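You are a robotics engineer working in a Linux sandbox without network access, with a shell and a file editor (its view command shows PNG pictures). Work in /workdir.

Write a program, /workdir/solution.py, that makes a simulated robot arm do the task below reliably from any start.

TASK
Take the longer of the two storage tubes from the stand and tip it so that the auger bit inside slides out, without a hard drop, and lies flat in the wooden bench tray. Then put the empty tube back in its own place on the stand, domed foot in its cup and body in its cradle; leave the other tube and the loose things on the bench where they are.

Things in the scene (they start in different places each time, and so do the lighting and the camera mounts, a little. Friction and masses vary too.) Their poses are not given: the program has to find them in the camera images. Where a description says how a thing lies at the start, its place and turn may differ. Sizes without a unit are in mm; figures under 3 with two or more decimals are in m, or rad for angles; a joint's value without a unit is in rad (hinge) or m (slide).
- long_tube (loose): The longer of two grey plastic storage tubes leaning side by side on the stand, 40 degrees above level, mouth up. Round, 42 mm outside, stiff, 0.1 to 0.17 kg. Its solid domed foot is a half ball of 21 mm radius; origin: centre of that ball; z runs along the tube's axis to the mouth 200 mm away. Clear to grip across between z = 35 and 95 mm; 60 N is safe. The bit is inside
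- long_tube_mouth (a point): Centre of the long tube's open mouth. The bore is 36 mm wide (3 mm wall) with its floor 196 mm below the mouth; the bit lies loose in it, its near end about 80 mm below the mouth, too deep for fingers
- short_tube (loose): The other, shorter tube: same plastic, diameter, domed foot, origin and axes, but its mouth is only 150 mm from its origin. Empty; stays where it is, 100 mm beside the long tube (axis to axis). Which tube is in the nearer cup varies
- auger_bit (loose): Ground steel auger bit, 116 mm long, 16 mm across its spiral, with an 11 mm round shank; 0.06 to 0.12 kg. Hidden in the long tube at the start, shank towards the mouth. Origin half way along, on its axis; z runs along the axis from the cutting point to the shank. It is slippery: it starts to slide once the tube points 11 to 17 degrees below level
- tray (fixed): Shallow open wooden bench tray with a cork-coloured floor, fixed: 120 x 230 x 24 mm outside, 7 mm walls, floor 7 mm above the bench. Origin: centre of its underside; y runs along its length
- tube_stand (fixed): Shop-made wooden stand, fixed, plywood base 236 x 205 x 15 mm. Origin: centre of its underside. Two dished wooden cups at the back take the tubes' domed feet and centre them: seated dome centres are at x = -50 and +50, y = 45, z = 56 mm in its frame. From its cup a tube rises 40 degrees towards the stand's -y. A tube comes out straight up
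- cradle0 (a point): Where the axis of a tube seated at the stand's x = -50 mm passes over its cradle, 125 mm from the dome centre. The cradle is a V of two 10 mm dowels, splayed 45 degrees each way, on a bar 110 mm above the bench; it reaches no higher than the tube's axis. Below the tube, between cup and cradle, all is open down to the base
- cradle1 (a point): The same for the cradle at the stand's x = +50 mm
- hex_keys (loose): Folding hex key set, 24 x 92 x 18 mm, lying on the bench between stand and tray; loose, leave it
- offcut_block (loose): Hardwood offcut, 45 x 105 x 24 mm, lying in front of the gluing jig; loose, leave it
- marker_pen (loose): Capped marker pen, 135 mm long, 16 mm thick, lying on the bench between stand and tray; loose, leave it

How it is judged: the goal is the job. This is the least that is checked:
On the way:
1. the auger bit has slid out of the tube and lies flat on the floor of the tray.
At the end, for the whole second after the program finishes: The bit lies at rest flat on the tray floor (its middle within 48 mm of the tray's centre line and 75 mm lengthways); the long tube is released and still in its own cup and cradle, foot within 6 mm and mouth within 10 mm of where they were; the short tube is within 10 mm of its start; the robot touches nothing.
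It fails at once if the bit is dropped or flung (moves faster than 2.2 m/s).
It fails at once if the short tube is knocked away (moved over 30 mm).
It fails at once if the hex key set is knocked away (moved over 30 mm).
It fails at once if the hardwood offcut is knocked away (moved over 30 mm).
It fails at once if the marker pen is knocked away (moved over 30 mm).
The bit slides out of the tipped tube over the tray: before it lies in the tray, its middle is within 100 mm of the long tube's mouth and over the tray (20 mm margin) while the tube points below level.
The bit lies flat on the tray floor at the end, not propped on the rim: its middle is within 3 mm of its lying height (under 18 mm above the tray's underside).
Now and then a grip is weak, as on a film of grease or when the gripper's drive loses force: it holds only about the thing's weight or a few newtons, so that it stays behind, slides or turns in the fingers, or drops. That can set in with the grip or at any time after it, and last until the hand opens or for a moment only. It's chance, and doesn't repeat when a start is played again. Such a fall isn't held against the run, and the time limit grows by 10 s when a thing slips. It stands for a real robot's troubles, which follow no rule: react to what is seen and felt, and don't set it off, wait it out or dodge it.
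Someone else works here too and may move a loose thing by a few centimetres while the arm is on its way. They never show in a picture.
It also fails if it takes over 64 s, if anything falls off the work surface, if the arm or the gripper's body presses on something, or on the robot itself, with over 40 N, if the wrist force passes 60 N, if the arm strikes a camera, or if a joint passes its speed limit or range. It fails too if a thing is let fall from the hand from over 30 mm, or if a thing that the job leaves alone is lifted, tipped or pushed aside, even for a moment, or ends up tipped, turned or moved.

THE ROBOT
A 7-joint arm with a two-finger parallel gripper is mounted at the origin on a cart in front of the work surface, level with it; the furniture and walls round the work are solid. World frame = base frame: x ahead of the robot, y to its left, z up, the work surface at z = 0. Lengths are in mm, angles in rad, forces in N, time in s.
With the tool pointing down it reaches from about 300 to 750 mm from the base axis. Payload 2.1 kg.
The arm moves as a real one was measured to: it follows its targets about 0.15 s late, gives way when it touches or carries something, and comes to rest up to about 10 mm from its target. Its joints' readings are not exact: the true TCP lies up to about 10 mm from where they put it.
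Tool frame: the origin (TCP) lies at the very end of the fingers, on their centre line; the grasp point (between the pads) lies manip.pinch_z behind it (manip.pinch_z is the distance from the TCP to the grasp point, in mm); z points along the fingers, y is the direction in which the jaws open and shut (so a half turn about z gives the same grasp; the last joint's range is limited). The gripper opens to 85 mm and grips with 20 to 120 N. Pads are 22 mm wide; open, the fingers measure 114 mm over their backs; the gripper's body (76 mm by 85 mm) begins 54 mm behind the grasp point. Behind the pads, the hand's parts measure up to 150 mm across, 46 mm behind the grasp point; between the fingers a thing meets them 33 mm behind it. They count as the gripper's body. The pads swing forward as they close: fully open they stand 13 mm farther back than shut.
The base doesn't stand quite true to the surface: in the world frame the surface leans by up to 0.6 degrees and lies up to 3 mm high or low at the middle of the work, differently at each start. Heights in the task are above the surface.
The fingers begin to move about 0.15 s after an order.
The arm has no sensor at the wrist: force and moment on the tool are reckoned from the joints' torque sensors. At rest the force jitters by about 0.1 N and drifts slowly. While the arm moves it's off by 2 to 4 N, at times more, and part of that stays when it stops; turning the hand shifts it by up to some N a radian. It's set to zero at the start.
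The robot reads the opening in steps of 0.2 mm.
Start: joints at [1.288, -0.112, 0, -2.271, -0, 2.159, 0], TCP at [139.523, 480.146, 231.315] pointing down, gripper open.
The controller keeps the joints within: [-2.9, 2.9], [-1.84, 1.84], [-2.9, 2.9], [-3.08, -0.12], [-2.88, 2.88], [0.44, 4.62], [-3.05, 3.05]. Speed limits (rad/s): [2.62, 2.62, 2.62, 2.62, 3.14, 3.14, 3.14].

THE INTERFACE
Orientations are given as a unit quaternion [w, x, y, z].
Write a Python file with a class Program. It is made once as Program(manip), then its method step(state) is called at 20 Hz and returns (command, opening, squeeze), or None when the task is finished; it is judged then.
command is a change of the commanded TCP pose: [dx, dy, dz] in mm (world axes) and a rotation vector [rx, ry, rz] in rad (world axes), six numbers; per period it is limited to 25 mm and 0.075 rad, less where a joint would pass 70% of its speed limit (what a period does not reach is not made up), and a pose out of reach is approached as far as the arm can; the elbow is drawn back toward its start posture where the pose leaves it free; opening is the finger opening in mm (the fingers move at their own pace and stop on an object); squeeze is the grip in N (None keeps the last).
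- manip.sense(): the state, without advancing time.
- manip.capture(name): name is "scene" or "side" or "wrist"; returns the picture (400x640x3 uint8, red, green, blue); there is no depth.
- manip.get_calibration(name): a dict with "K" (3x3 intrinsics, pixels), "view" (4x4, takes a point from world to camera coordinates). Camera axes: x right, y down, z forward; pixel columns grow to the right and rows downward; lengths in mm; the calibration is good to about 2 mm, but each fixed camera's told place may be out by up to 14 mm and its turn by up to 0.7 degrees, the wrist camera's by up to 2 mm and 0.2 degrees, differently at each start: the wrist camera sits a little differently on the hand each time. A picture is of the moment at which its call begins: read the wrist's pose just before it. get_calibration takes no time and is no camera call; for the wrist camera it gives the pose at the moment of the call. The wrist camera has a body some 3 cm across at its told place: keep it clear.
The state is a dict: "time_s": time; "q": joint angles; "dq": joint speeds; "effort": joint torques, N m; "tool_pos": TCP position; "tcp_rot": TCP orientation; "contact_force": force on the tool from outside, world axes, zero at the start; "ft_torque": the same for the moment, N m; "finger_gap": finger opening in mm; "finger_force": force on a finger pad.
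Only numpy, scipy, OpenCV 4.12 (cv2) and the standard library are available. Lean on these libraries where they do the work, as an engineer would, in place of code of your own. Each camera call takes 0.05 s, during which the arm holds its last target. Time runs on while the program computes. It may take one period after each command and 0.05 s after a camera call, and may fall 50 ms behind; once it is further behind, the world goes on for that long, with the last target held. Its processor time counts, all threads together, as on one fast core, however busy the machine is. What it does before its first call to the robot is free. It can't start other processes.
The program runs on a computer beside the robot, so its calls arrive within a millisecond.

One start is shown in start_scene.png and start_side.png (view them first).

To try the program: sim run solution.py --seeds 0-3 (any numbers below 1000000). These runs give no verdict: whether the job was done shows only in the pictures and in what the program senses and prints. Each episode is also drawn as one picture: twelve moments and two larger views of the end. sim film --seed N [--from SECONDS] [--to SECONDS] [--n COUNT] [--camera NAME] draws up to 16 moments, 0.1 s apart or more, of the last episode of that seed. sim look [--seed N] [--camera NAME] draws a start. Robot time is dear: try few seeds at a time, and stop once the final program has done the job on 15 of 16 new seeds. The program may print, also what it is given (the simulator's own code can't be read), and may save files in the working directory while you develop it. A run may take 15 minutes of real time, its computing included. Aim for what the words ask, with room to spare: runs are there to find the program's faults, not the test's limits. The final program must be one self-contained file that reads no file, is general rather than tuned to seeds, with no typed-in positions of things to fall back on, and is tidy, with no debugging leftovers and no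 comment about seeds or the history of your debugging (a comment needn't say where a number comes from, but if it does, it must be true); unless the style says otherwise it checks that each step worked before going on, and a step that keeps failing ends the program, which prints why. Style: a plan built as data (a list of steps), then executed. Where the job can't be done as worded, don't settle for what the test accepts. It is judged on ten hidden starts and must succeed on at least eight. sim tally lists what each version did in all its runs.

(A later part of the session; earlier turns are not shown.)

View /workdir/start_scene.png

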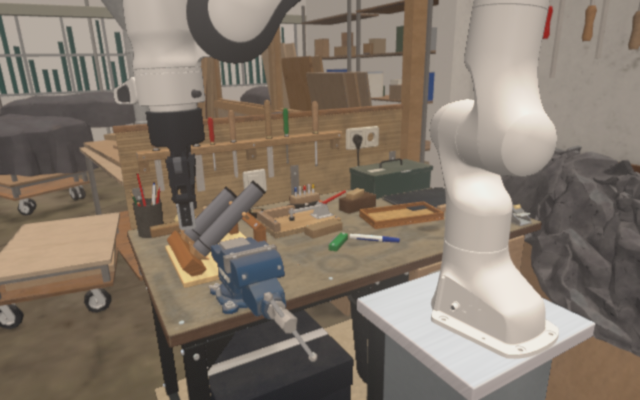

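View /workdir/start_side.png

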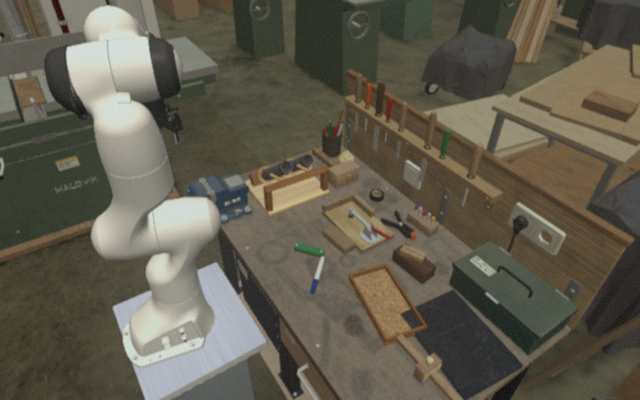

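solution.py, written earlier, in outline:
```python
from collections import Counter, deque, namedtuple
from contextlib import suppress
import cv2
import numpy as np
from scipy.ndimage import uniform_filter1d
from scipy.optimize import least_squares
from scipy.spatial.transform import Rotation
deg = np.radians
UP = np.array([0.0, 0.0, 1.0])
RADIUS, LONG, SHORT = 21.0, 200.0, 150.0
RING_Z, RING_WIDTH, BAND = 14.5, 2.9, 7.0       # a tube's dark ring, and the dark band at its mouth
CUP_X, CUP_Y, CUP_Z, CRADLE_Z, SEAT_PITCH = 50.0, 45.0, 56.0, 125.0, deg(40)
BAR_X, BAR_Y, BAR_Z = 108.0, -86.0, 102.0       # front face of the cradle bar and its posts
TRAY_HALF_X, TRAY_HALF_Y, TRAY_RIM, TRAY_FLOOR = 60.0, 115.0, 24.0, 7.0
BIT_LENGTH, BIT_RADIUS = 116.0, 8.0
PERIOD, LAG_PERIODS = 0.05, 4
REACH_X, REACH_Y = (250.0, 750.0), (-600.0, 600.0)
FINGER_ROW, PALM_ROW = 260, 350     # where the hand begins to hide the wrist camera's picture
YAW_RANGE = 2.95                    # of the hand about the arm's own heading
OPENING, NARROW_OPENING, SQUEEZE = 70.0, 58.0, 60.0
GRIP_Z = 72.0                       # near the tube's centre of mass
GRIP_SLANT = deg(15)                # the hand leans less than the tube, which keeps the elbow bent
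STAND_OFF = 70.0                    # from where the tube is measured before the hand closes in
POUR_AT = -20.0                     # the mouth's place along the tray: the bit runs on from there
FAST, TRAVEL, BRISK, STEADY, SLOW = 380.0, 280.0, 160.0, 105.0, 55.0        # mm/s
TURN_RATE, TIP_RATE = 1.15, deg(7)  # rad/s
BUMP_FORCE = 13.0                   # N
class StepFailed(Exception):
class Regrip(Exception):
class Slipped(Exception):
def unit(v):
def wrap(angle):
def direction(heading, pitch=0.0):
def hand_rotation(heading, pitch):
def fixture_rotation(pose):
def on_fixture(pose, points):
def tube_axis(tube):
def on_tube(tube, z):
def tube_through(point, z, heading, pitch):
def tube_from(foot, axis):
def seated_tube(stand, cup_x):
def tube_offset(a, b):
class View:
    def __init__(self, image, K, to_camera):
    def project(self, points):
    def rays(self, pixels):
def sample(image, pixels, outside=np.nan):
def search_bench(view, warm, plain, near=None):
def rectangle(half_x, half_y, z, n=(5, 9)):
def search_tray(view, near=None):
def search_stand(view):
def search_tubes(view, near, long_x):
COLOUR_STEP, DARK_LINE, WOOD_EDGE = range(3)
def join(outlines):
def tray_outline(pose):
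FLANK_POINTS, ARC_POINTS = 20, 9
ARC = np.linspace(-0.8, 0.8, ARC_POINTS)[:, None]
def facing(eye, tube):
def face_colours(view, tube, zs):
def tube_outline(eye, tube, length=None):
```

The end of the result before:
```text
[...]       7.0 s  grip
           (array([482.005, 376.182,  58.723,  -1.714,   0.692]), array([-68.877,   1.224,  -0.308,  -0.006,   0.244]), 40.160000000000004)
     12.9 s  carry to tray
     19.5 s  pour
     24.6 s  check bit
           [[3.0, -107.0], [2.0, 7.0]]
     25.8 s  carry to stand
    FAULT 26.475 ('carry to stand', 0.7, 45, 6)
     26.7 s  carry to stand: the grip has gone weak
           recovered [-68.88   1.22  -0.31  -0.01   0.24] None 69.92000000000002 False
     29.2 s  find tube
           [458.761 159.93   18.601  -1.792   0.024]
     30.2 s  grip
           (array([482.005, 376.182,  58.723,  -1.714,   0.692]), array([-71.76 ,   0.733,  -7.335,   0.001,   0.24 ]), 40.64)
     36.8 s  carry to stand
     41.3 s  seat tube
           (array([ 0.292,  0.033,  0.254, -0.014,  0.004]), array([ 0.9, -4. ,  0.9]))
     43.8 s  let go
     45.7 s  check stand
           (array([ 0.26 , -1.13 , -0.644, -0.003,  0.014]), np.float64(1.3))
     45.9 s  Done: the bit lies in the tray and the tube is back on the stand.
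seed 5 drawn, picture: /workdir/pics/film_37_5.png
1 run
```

```bash
cd /workdir; md5sum solution.py; sim run solution.py --seeds 100-107 > f1.txt; grep -vE ' s  (survey|measure (tray|stand)|grip|carry to (tray|stand)|pour|check (bit|stand)|seat tube|let go)$|printed' f1.txt
```

```text
0fc73004e9b7bbef19b302d299ea39c1  solution.py
seed 100: ran (35.57 s, 0.17 s of it while the program computed)
  peaks (forces smoothed over 0.04 s; joint_speed as a share of its limit): {'wrist_N': 6.06, 'joint_speed': 0.45}
     34.2 s  Done: the bit lies in the tray and the tube is back on the stand.
seed 101: ran (34.37 s, 0.32 s of it while the program computed)
  peaks (forces smoothed over 0.04 s; joint_speed as a share of its limit): {'wrist_N': 10.91, 'joint_speed': 0.57}
     33.0 s  Done: the bit lies in the tray and the tube is back on the stand.
seed 102: ran (34.6 s, 0.15 s of it while the program computed)
  peaks (forces smoothed over 0.04 s; joint_speed as a share of its limit): {'wrist_N': 4.82, 'joint_speed': 0.6}
     33.2 s  Done: the bit lies in the tray and the tube is back on the stand.
seed 103: ran (35.11 s, 0.16 s of it while the program computed)
  peaks (forces smoothed over 0.04 s; joint_speed as a share of its limit): {'wrist_N': 9.94, 'joint_speed': 0.53}
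     33.8 s  Done: the bit lies in the tray and the tube is back on the stand.
seed 104: ran (36.1 s, 0.15 s of it while the program computed)
  peaks (forces smoothed over 0.04 s; joint_speed as a share of its limit): {'wrist_N': 6.8, 'joint_speed': 0.43}
     34.8 s  Done: the bit lies in the tray and the tube is back on the stand.
seed 105: ran (35.32 s, 0.17 s of it while the program computed)
  peaks (forces smoothed over 0.04 s; joint_speed as a share of its limit): {'wrist_N': 7.91, 'joint_speed': 0.57}
     34.0 s  Done: the bit lies in the tray and the tube is back on the stand.
seed 106: ran (36.1 s, 0.15 s of it while the program computed)
  peaks (forces smoothed over 0.04 s; joint_speed as a share of its limit): {'wrist_N': 7.8, 'joint_speed': 0.48}
     34.8 s  Done: the bit lies in the tray and the tube is back on the stand.
seed 107: ran (35.11 s, 0.16 s of it while the program computed)
  peaks (forces smoothed over 0.04 s; joint_speed as a share of its limit): {'wrist_N': 8.39, 'joint_speed': 0.57}
     33.8 s  Done: the bit lies in the tray and the tube is back on the stand.
seed 100 drawn, picture: /workdir/pics/film_45_100.png
seed 101 drawn, picture: /workdir/pics/film_45_101.png
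seed 102 drawn, picture: /workdir/pics/film_45_102.png
seed 103 drawn, picture: /workdir/pics/film_45_103.png
seed 104 drawn, picture: /workdir/pics/film_45_104.png
seed 105 drawn, picture: /workdir/pics/film_45_105.png
seed 106 drawn, picture: /workdir/pics/film_45_106.png
seed 107 drawn, picture: /workdir/pics/film_45_107.png
8 run
```

```bash
cd /workdir; sim run solution.py --seeds 108-115 > f2.txt; grep -vE ' s  (survey|measure (tray|stand)|grip|carry to (tray|stand)|pour|check (bit|stand)|seat tube|let go)$|printed|drawn' f2.txt
python3 - <<'E'
import cv2,glob,numpy as np
a=[];b=[]
for s in range(100,116):
    im=cv2.imread(glob.glob(f'pics/film_*_{s}.png')[0])
    c=cv2.resize(im[810:1090,800:1100],None,fx=1.5,fy=1.5,interpolation=cv2.INTER_CUBIC);cv2.putText(c,str(s),(5,410),0,.7,(0,255,255),2);a.append(c)
    b.append(np.vstack([cv2.resize(im[y+95:y+185,x+60:x+250],None,fx=2.3,fy=2.3,interpolation=cv2.INTER_CUBIC) for x,y in((0,0),(900,450))]))
for n,l in(('o',a),('o2',b)):cv2.imwrite(f'd/{n}.png',np.vstack([np.hstack(l[i:i+4]) for i in range(0,16,4)]))
E
```

View /workdir/d/o.png

View /workdir/d/o2.png

```text
seed 108: ran (36.2 s, 0.3 s of it while the program computed)
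  peaks (forces smoothed over 0.04 s; joint_speed as a share of its limit): {'wrist_N': 6.46, 'joint_speed': 0.45}
     34.9 s  Done: the bit lies in the tray and the tube is back on the stand.
seed 109: ran (36.01 s, 0.16 s of it while the program computed)
  peaks (forces smoothed over 0.04 s; joint_speed as a share of its limit): {'wrist_N': 10.34, 'joint_speed': 0.39}
     34.7 s  Done: the bit lies in the tray and the tube is back on the stand.
seed 110: ran (35.37 s, 0.17 s of it while the program computed)
  peaks (forces smoothed over 0.04 s; joint_speed as a share of its limit): {'wrist_N': 6.6, 'joint_speed': 0.46}
     34.0 s  Done: the bit lies in the tray and the tube is back on the stand.
seed 111: ran (35.18 s, 0.18 s of it while the program computed)
  peaks (forces smoothed over 0.04 s; joint_speed as a share of its limit): {'wrist_N': 8.42, 'joint_speed': 0.45}
     33.8 s  Done: the bit lies in the tray and the tube is back on the stand.
seed 112: ran (34.9 s, 0.15 s of it while the program computed)
  peaks (forces smoothed over 0.04 s; joint_speed as a share of its limit): {'wrist_N': 9.92, 'joint_speed': 0.44}
     33.5 s  Done: the bit lies in the tray and the tube is back on the stand.
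seed 113: ran (36.12 s, 0.32 s of it while the program computed)
  peaks (forces smoothed over 0.04 s; joint_speed as a share of its limit): {'wrist_N': 6.58, 'joint_speed': 0.5}
     34.8 s  Done: the bit lies in the tray and the tube is back on the stand.
seed 114: ran (34.86 s, 0.16 s of it while the program computed)
  peaks (forces smoothed over 0.04 s; joint_speed as a share of its limit): {'wrist_N': 6.49, 'joint_speed': 0.47}
     33.5 s  Done: the bit lies in the tray and the tube is back on the stand.
seed 115: ran (32.59 s, 0.19 s of it while the program computed)
  peaks (forces smoothed over 0.04 s; joint_speed as a share of its limit): {'wrist_N': 9.17, 'joint_speed': 0.46}
     31.2 s  Done: the bit lies in the tray and the tube is back on the stand.
8 run
```

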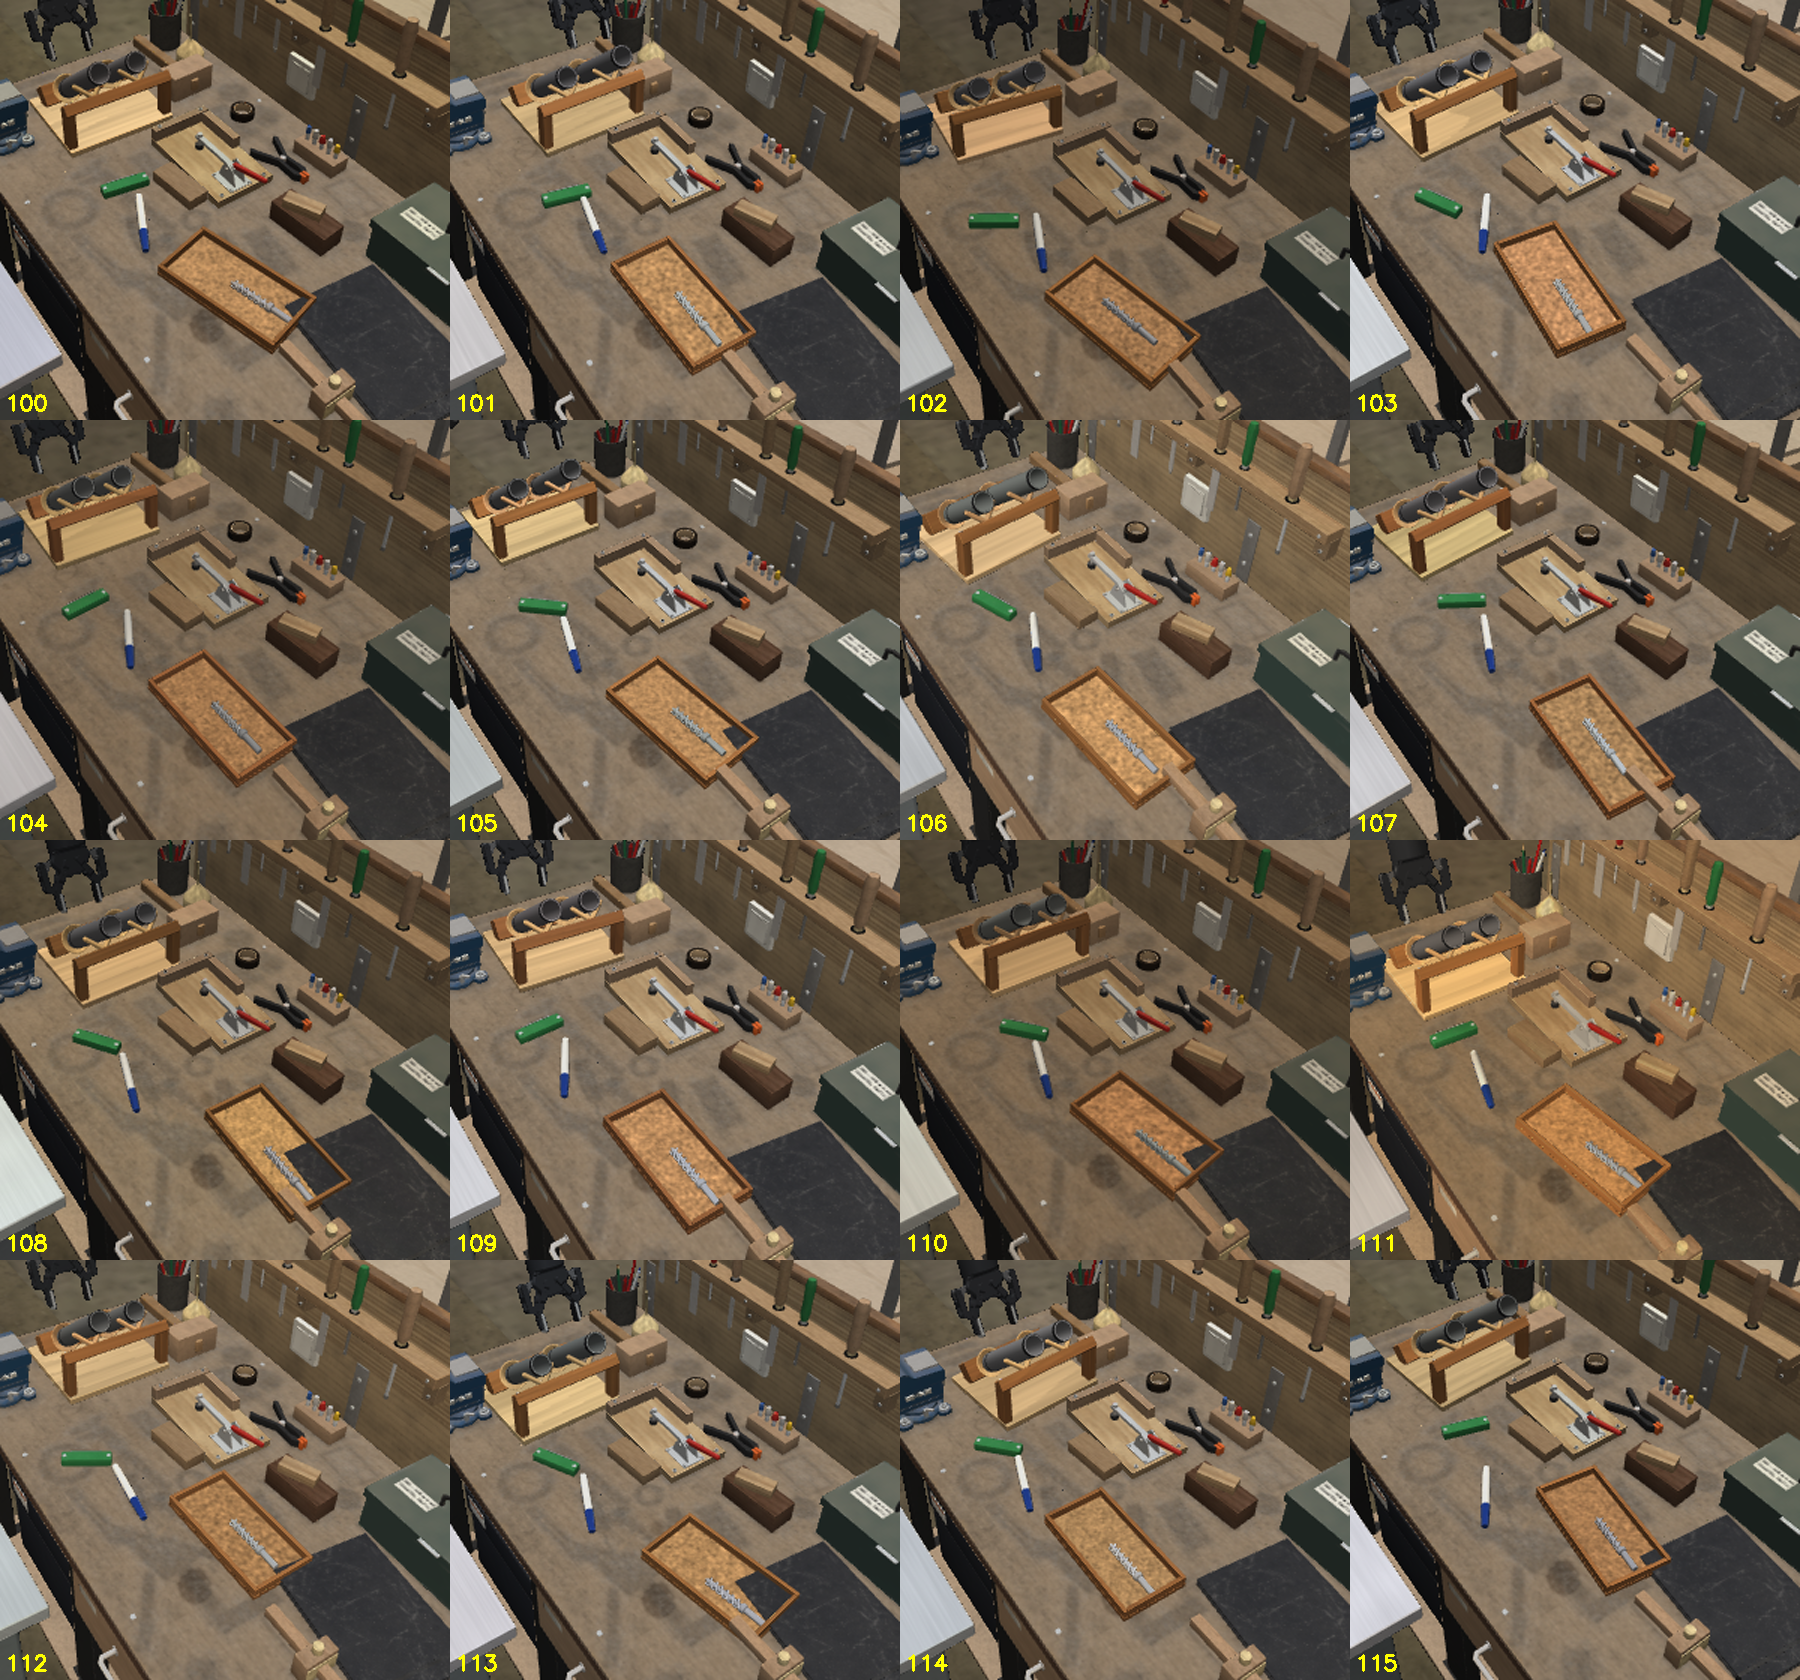

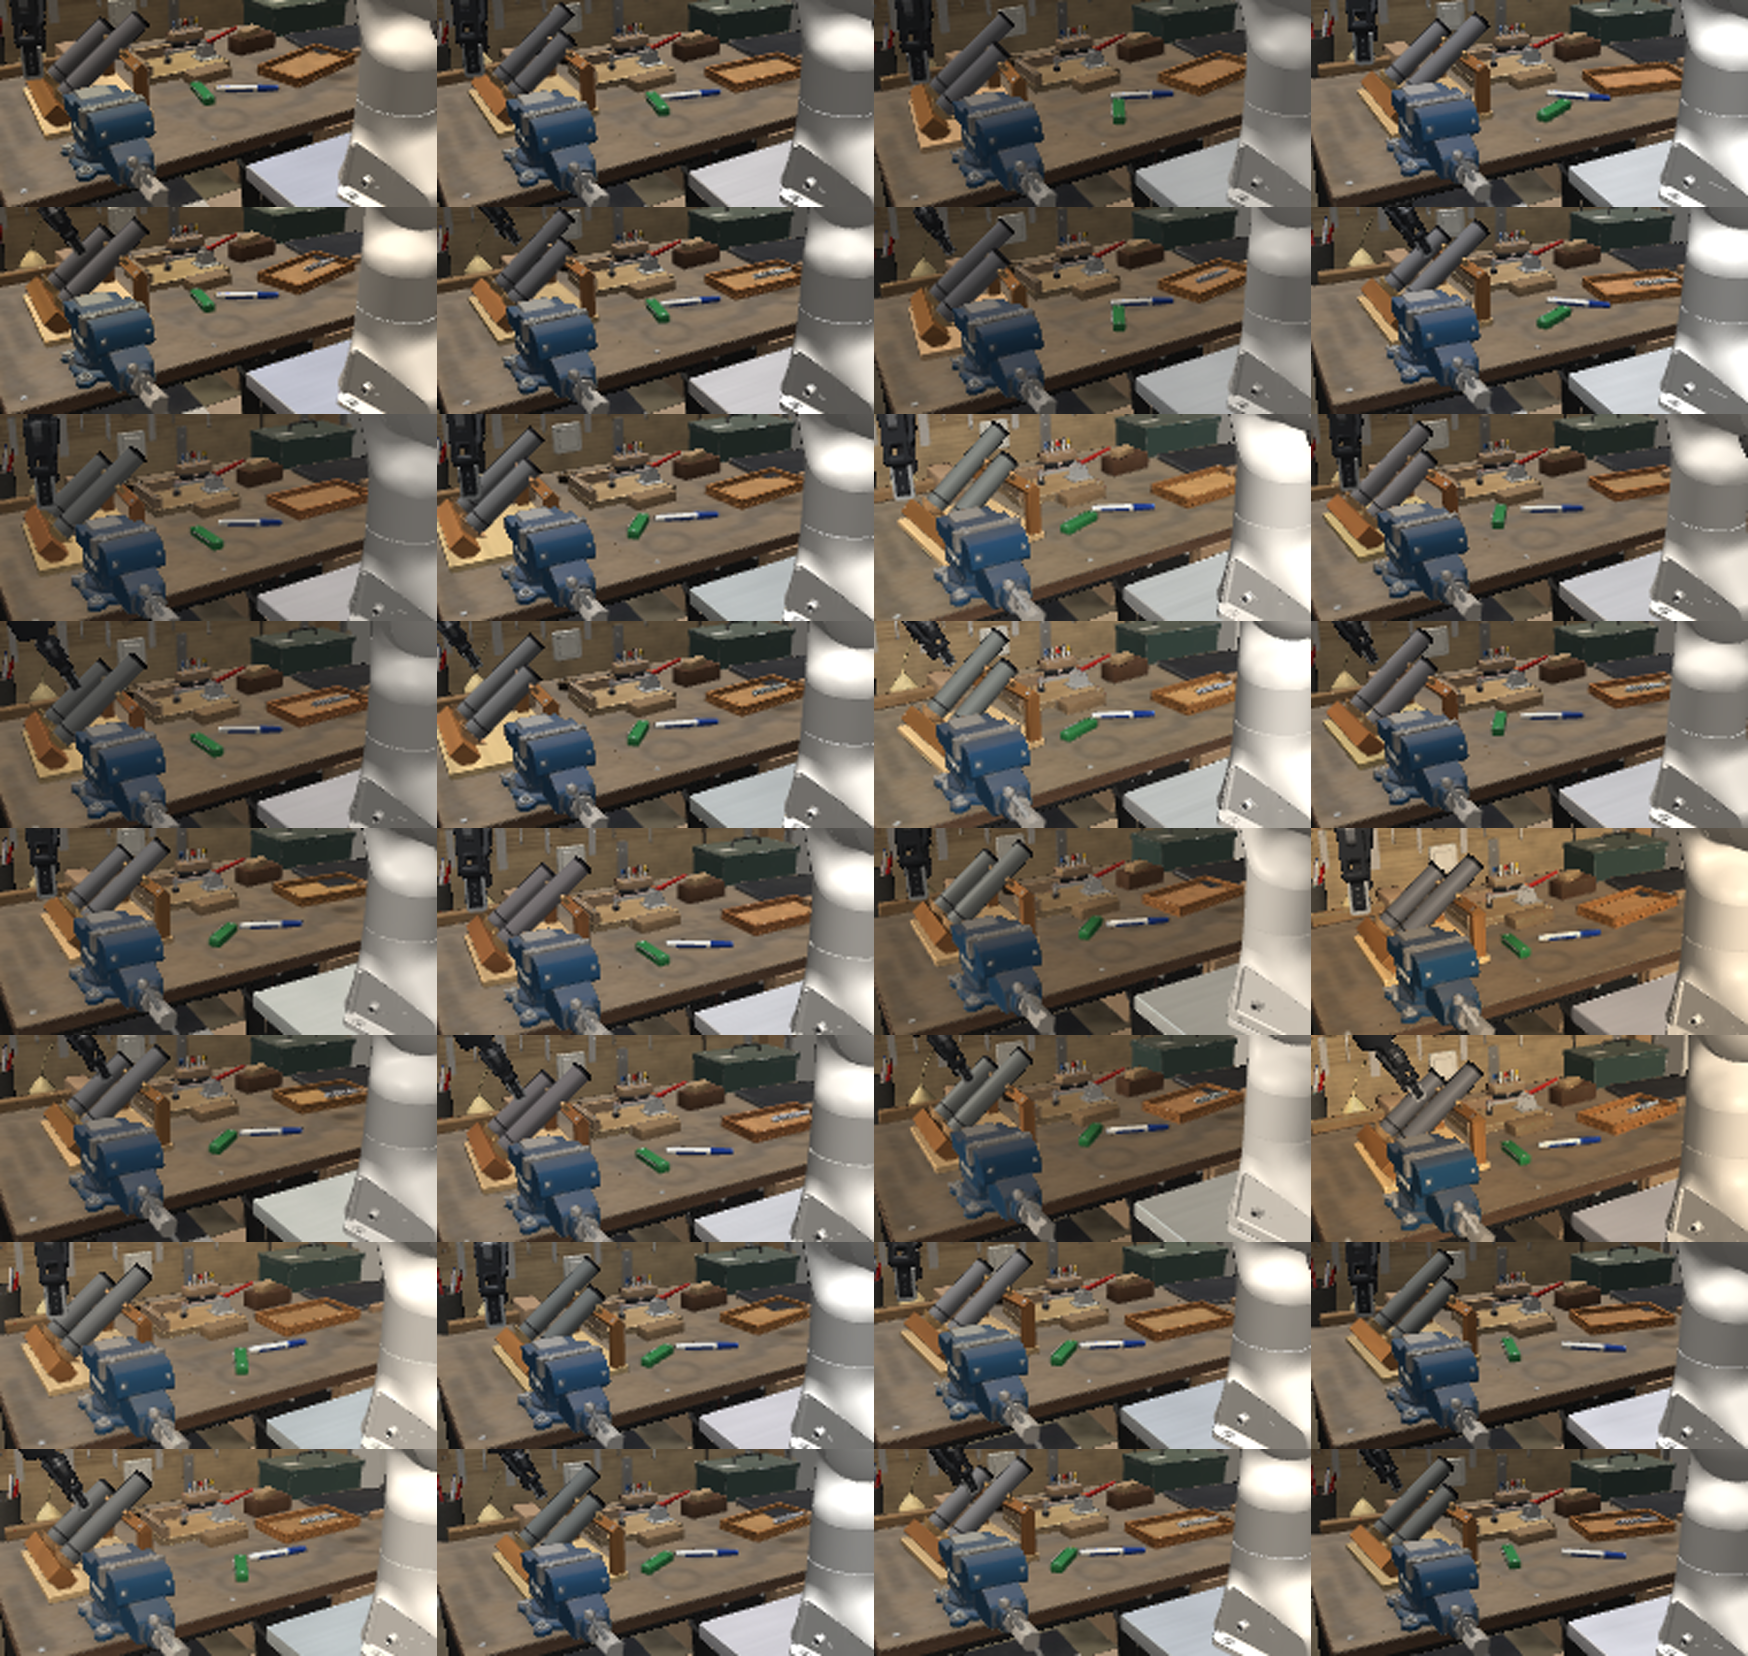

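```bash
cd /workdir; python3 - <<'E'
import cv2,glob,numpy as np
a=[]
for s in (108,113):
    im=cv2.imread(glob.glob(f'pics/film_*_{s}.png')[0])
    a.append(cv2.resize(im[975:1075,935:1045],None,fx=8,fy=8,interpolation=cv2.INTER_CUBIC))
cv2.imwrite('d/o.png',np.hstack(a))
E
cat > t12.py <<'E'
from solution import *
import pickle
S,L=pickle.load(open('d/r_5d35.pkl','rb'));V=lambda s:View(s[1],s[2]['K'],s[2]['view'])
v0=V(S[0]);t=search_tray(v0)[0];t[3]=wrap(2*t[3])/2;ts=fit_tray(v0,t,0)[0]
v1=V(S[1]);tw=fit_tray(v1,search_tray(v1,ts)[0])[0]
x,y=np.meshgrid(np.arange(-25,35,1.),np.arange(-5,-70,-1.))
for z in range(5,20):
    a,b=[sample(v.warmth,v.project(on_fixture(t,np.dstack([x,y,x*0+z])))) for v,t in((v0,ts),(v1,tw))]
    print(z,round(np.corrcoef(a.ravel(),b.ravel())[0,1],3))
E
python3 t12.py; sim tally solution.py
```

View /workdir/d/o.png

```text
5 0.903
6 0.918
7 0.932
8 0.945
9 0.957
10 0.967
11 0.975
12 0.98
13 0.983
14 0.984
15 0.982
16 0.978
17 0.972
18 0.963
19 0.953
version 1, probe.py: 6 runs, on seeds 0-5; peak wrist force 0 N, highest fall 0 mm, largest shift of a thing to be left alone 0 mm
version 2, probe2.py: 2 runs, on seeds 0-1; peak wrist force 2 N, highest fall 0 mm, largest shift of a thing to be left alone 0 mm
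version 3, dev.py: 1 runs, on seeds 0; peak wrist force 28 N, highest fall 1 mm, largest shift of a thing to be left alone 37 mm
version 4, dev.py: 3 runs, on seeds 0-2; peak wrist force 7 N, highest fall 1 mm, largest shift of a thing to be left alone 2 mm
version 5, dev.py: 8 runs, on seeds 3-10; peak wrist force 10 N, highest fall 4 mm, largest shift of a thing to be left alone 2 mm
version 6, devf.py: 7 runs, on seeds 0-6; peak wrist force 40 N, highest fall 102 mm, largest shift of a thing to be left alone 44 mm
version 7, devf.py: 5 runs, on seeds 5,7-10; peak wrist force 16 N, highest fall 114 mm, largest shift of a thing to be left alone 64 mm
version 8, devf.py: 5 runs, on seeds 0-3,5; peak wrist force 10 N, highest fall 105 mm, largest shift of a thing to be left alone 6 mm
version 9, solution.py as it stands: 16 runs, on seeds 100-115; peak wrist force 11 N, highest fall 2 mm, largest shift of a thing to be left alone 5 mm
```

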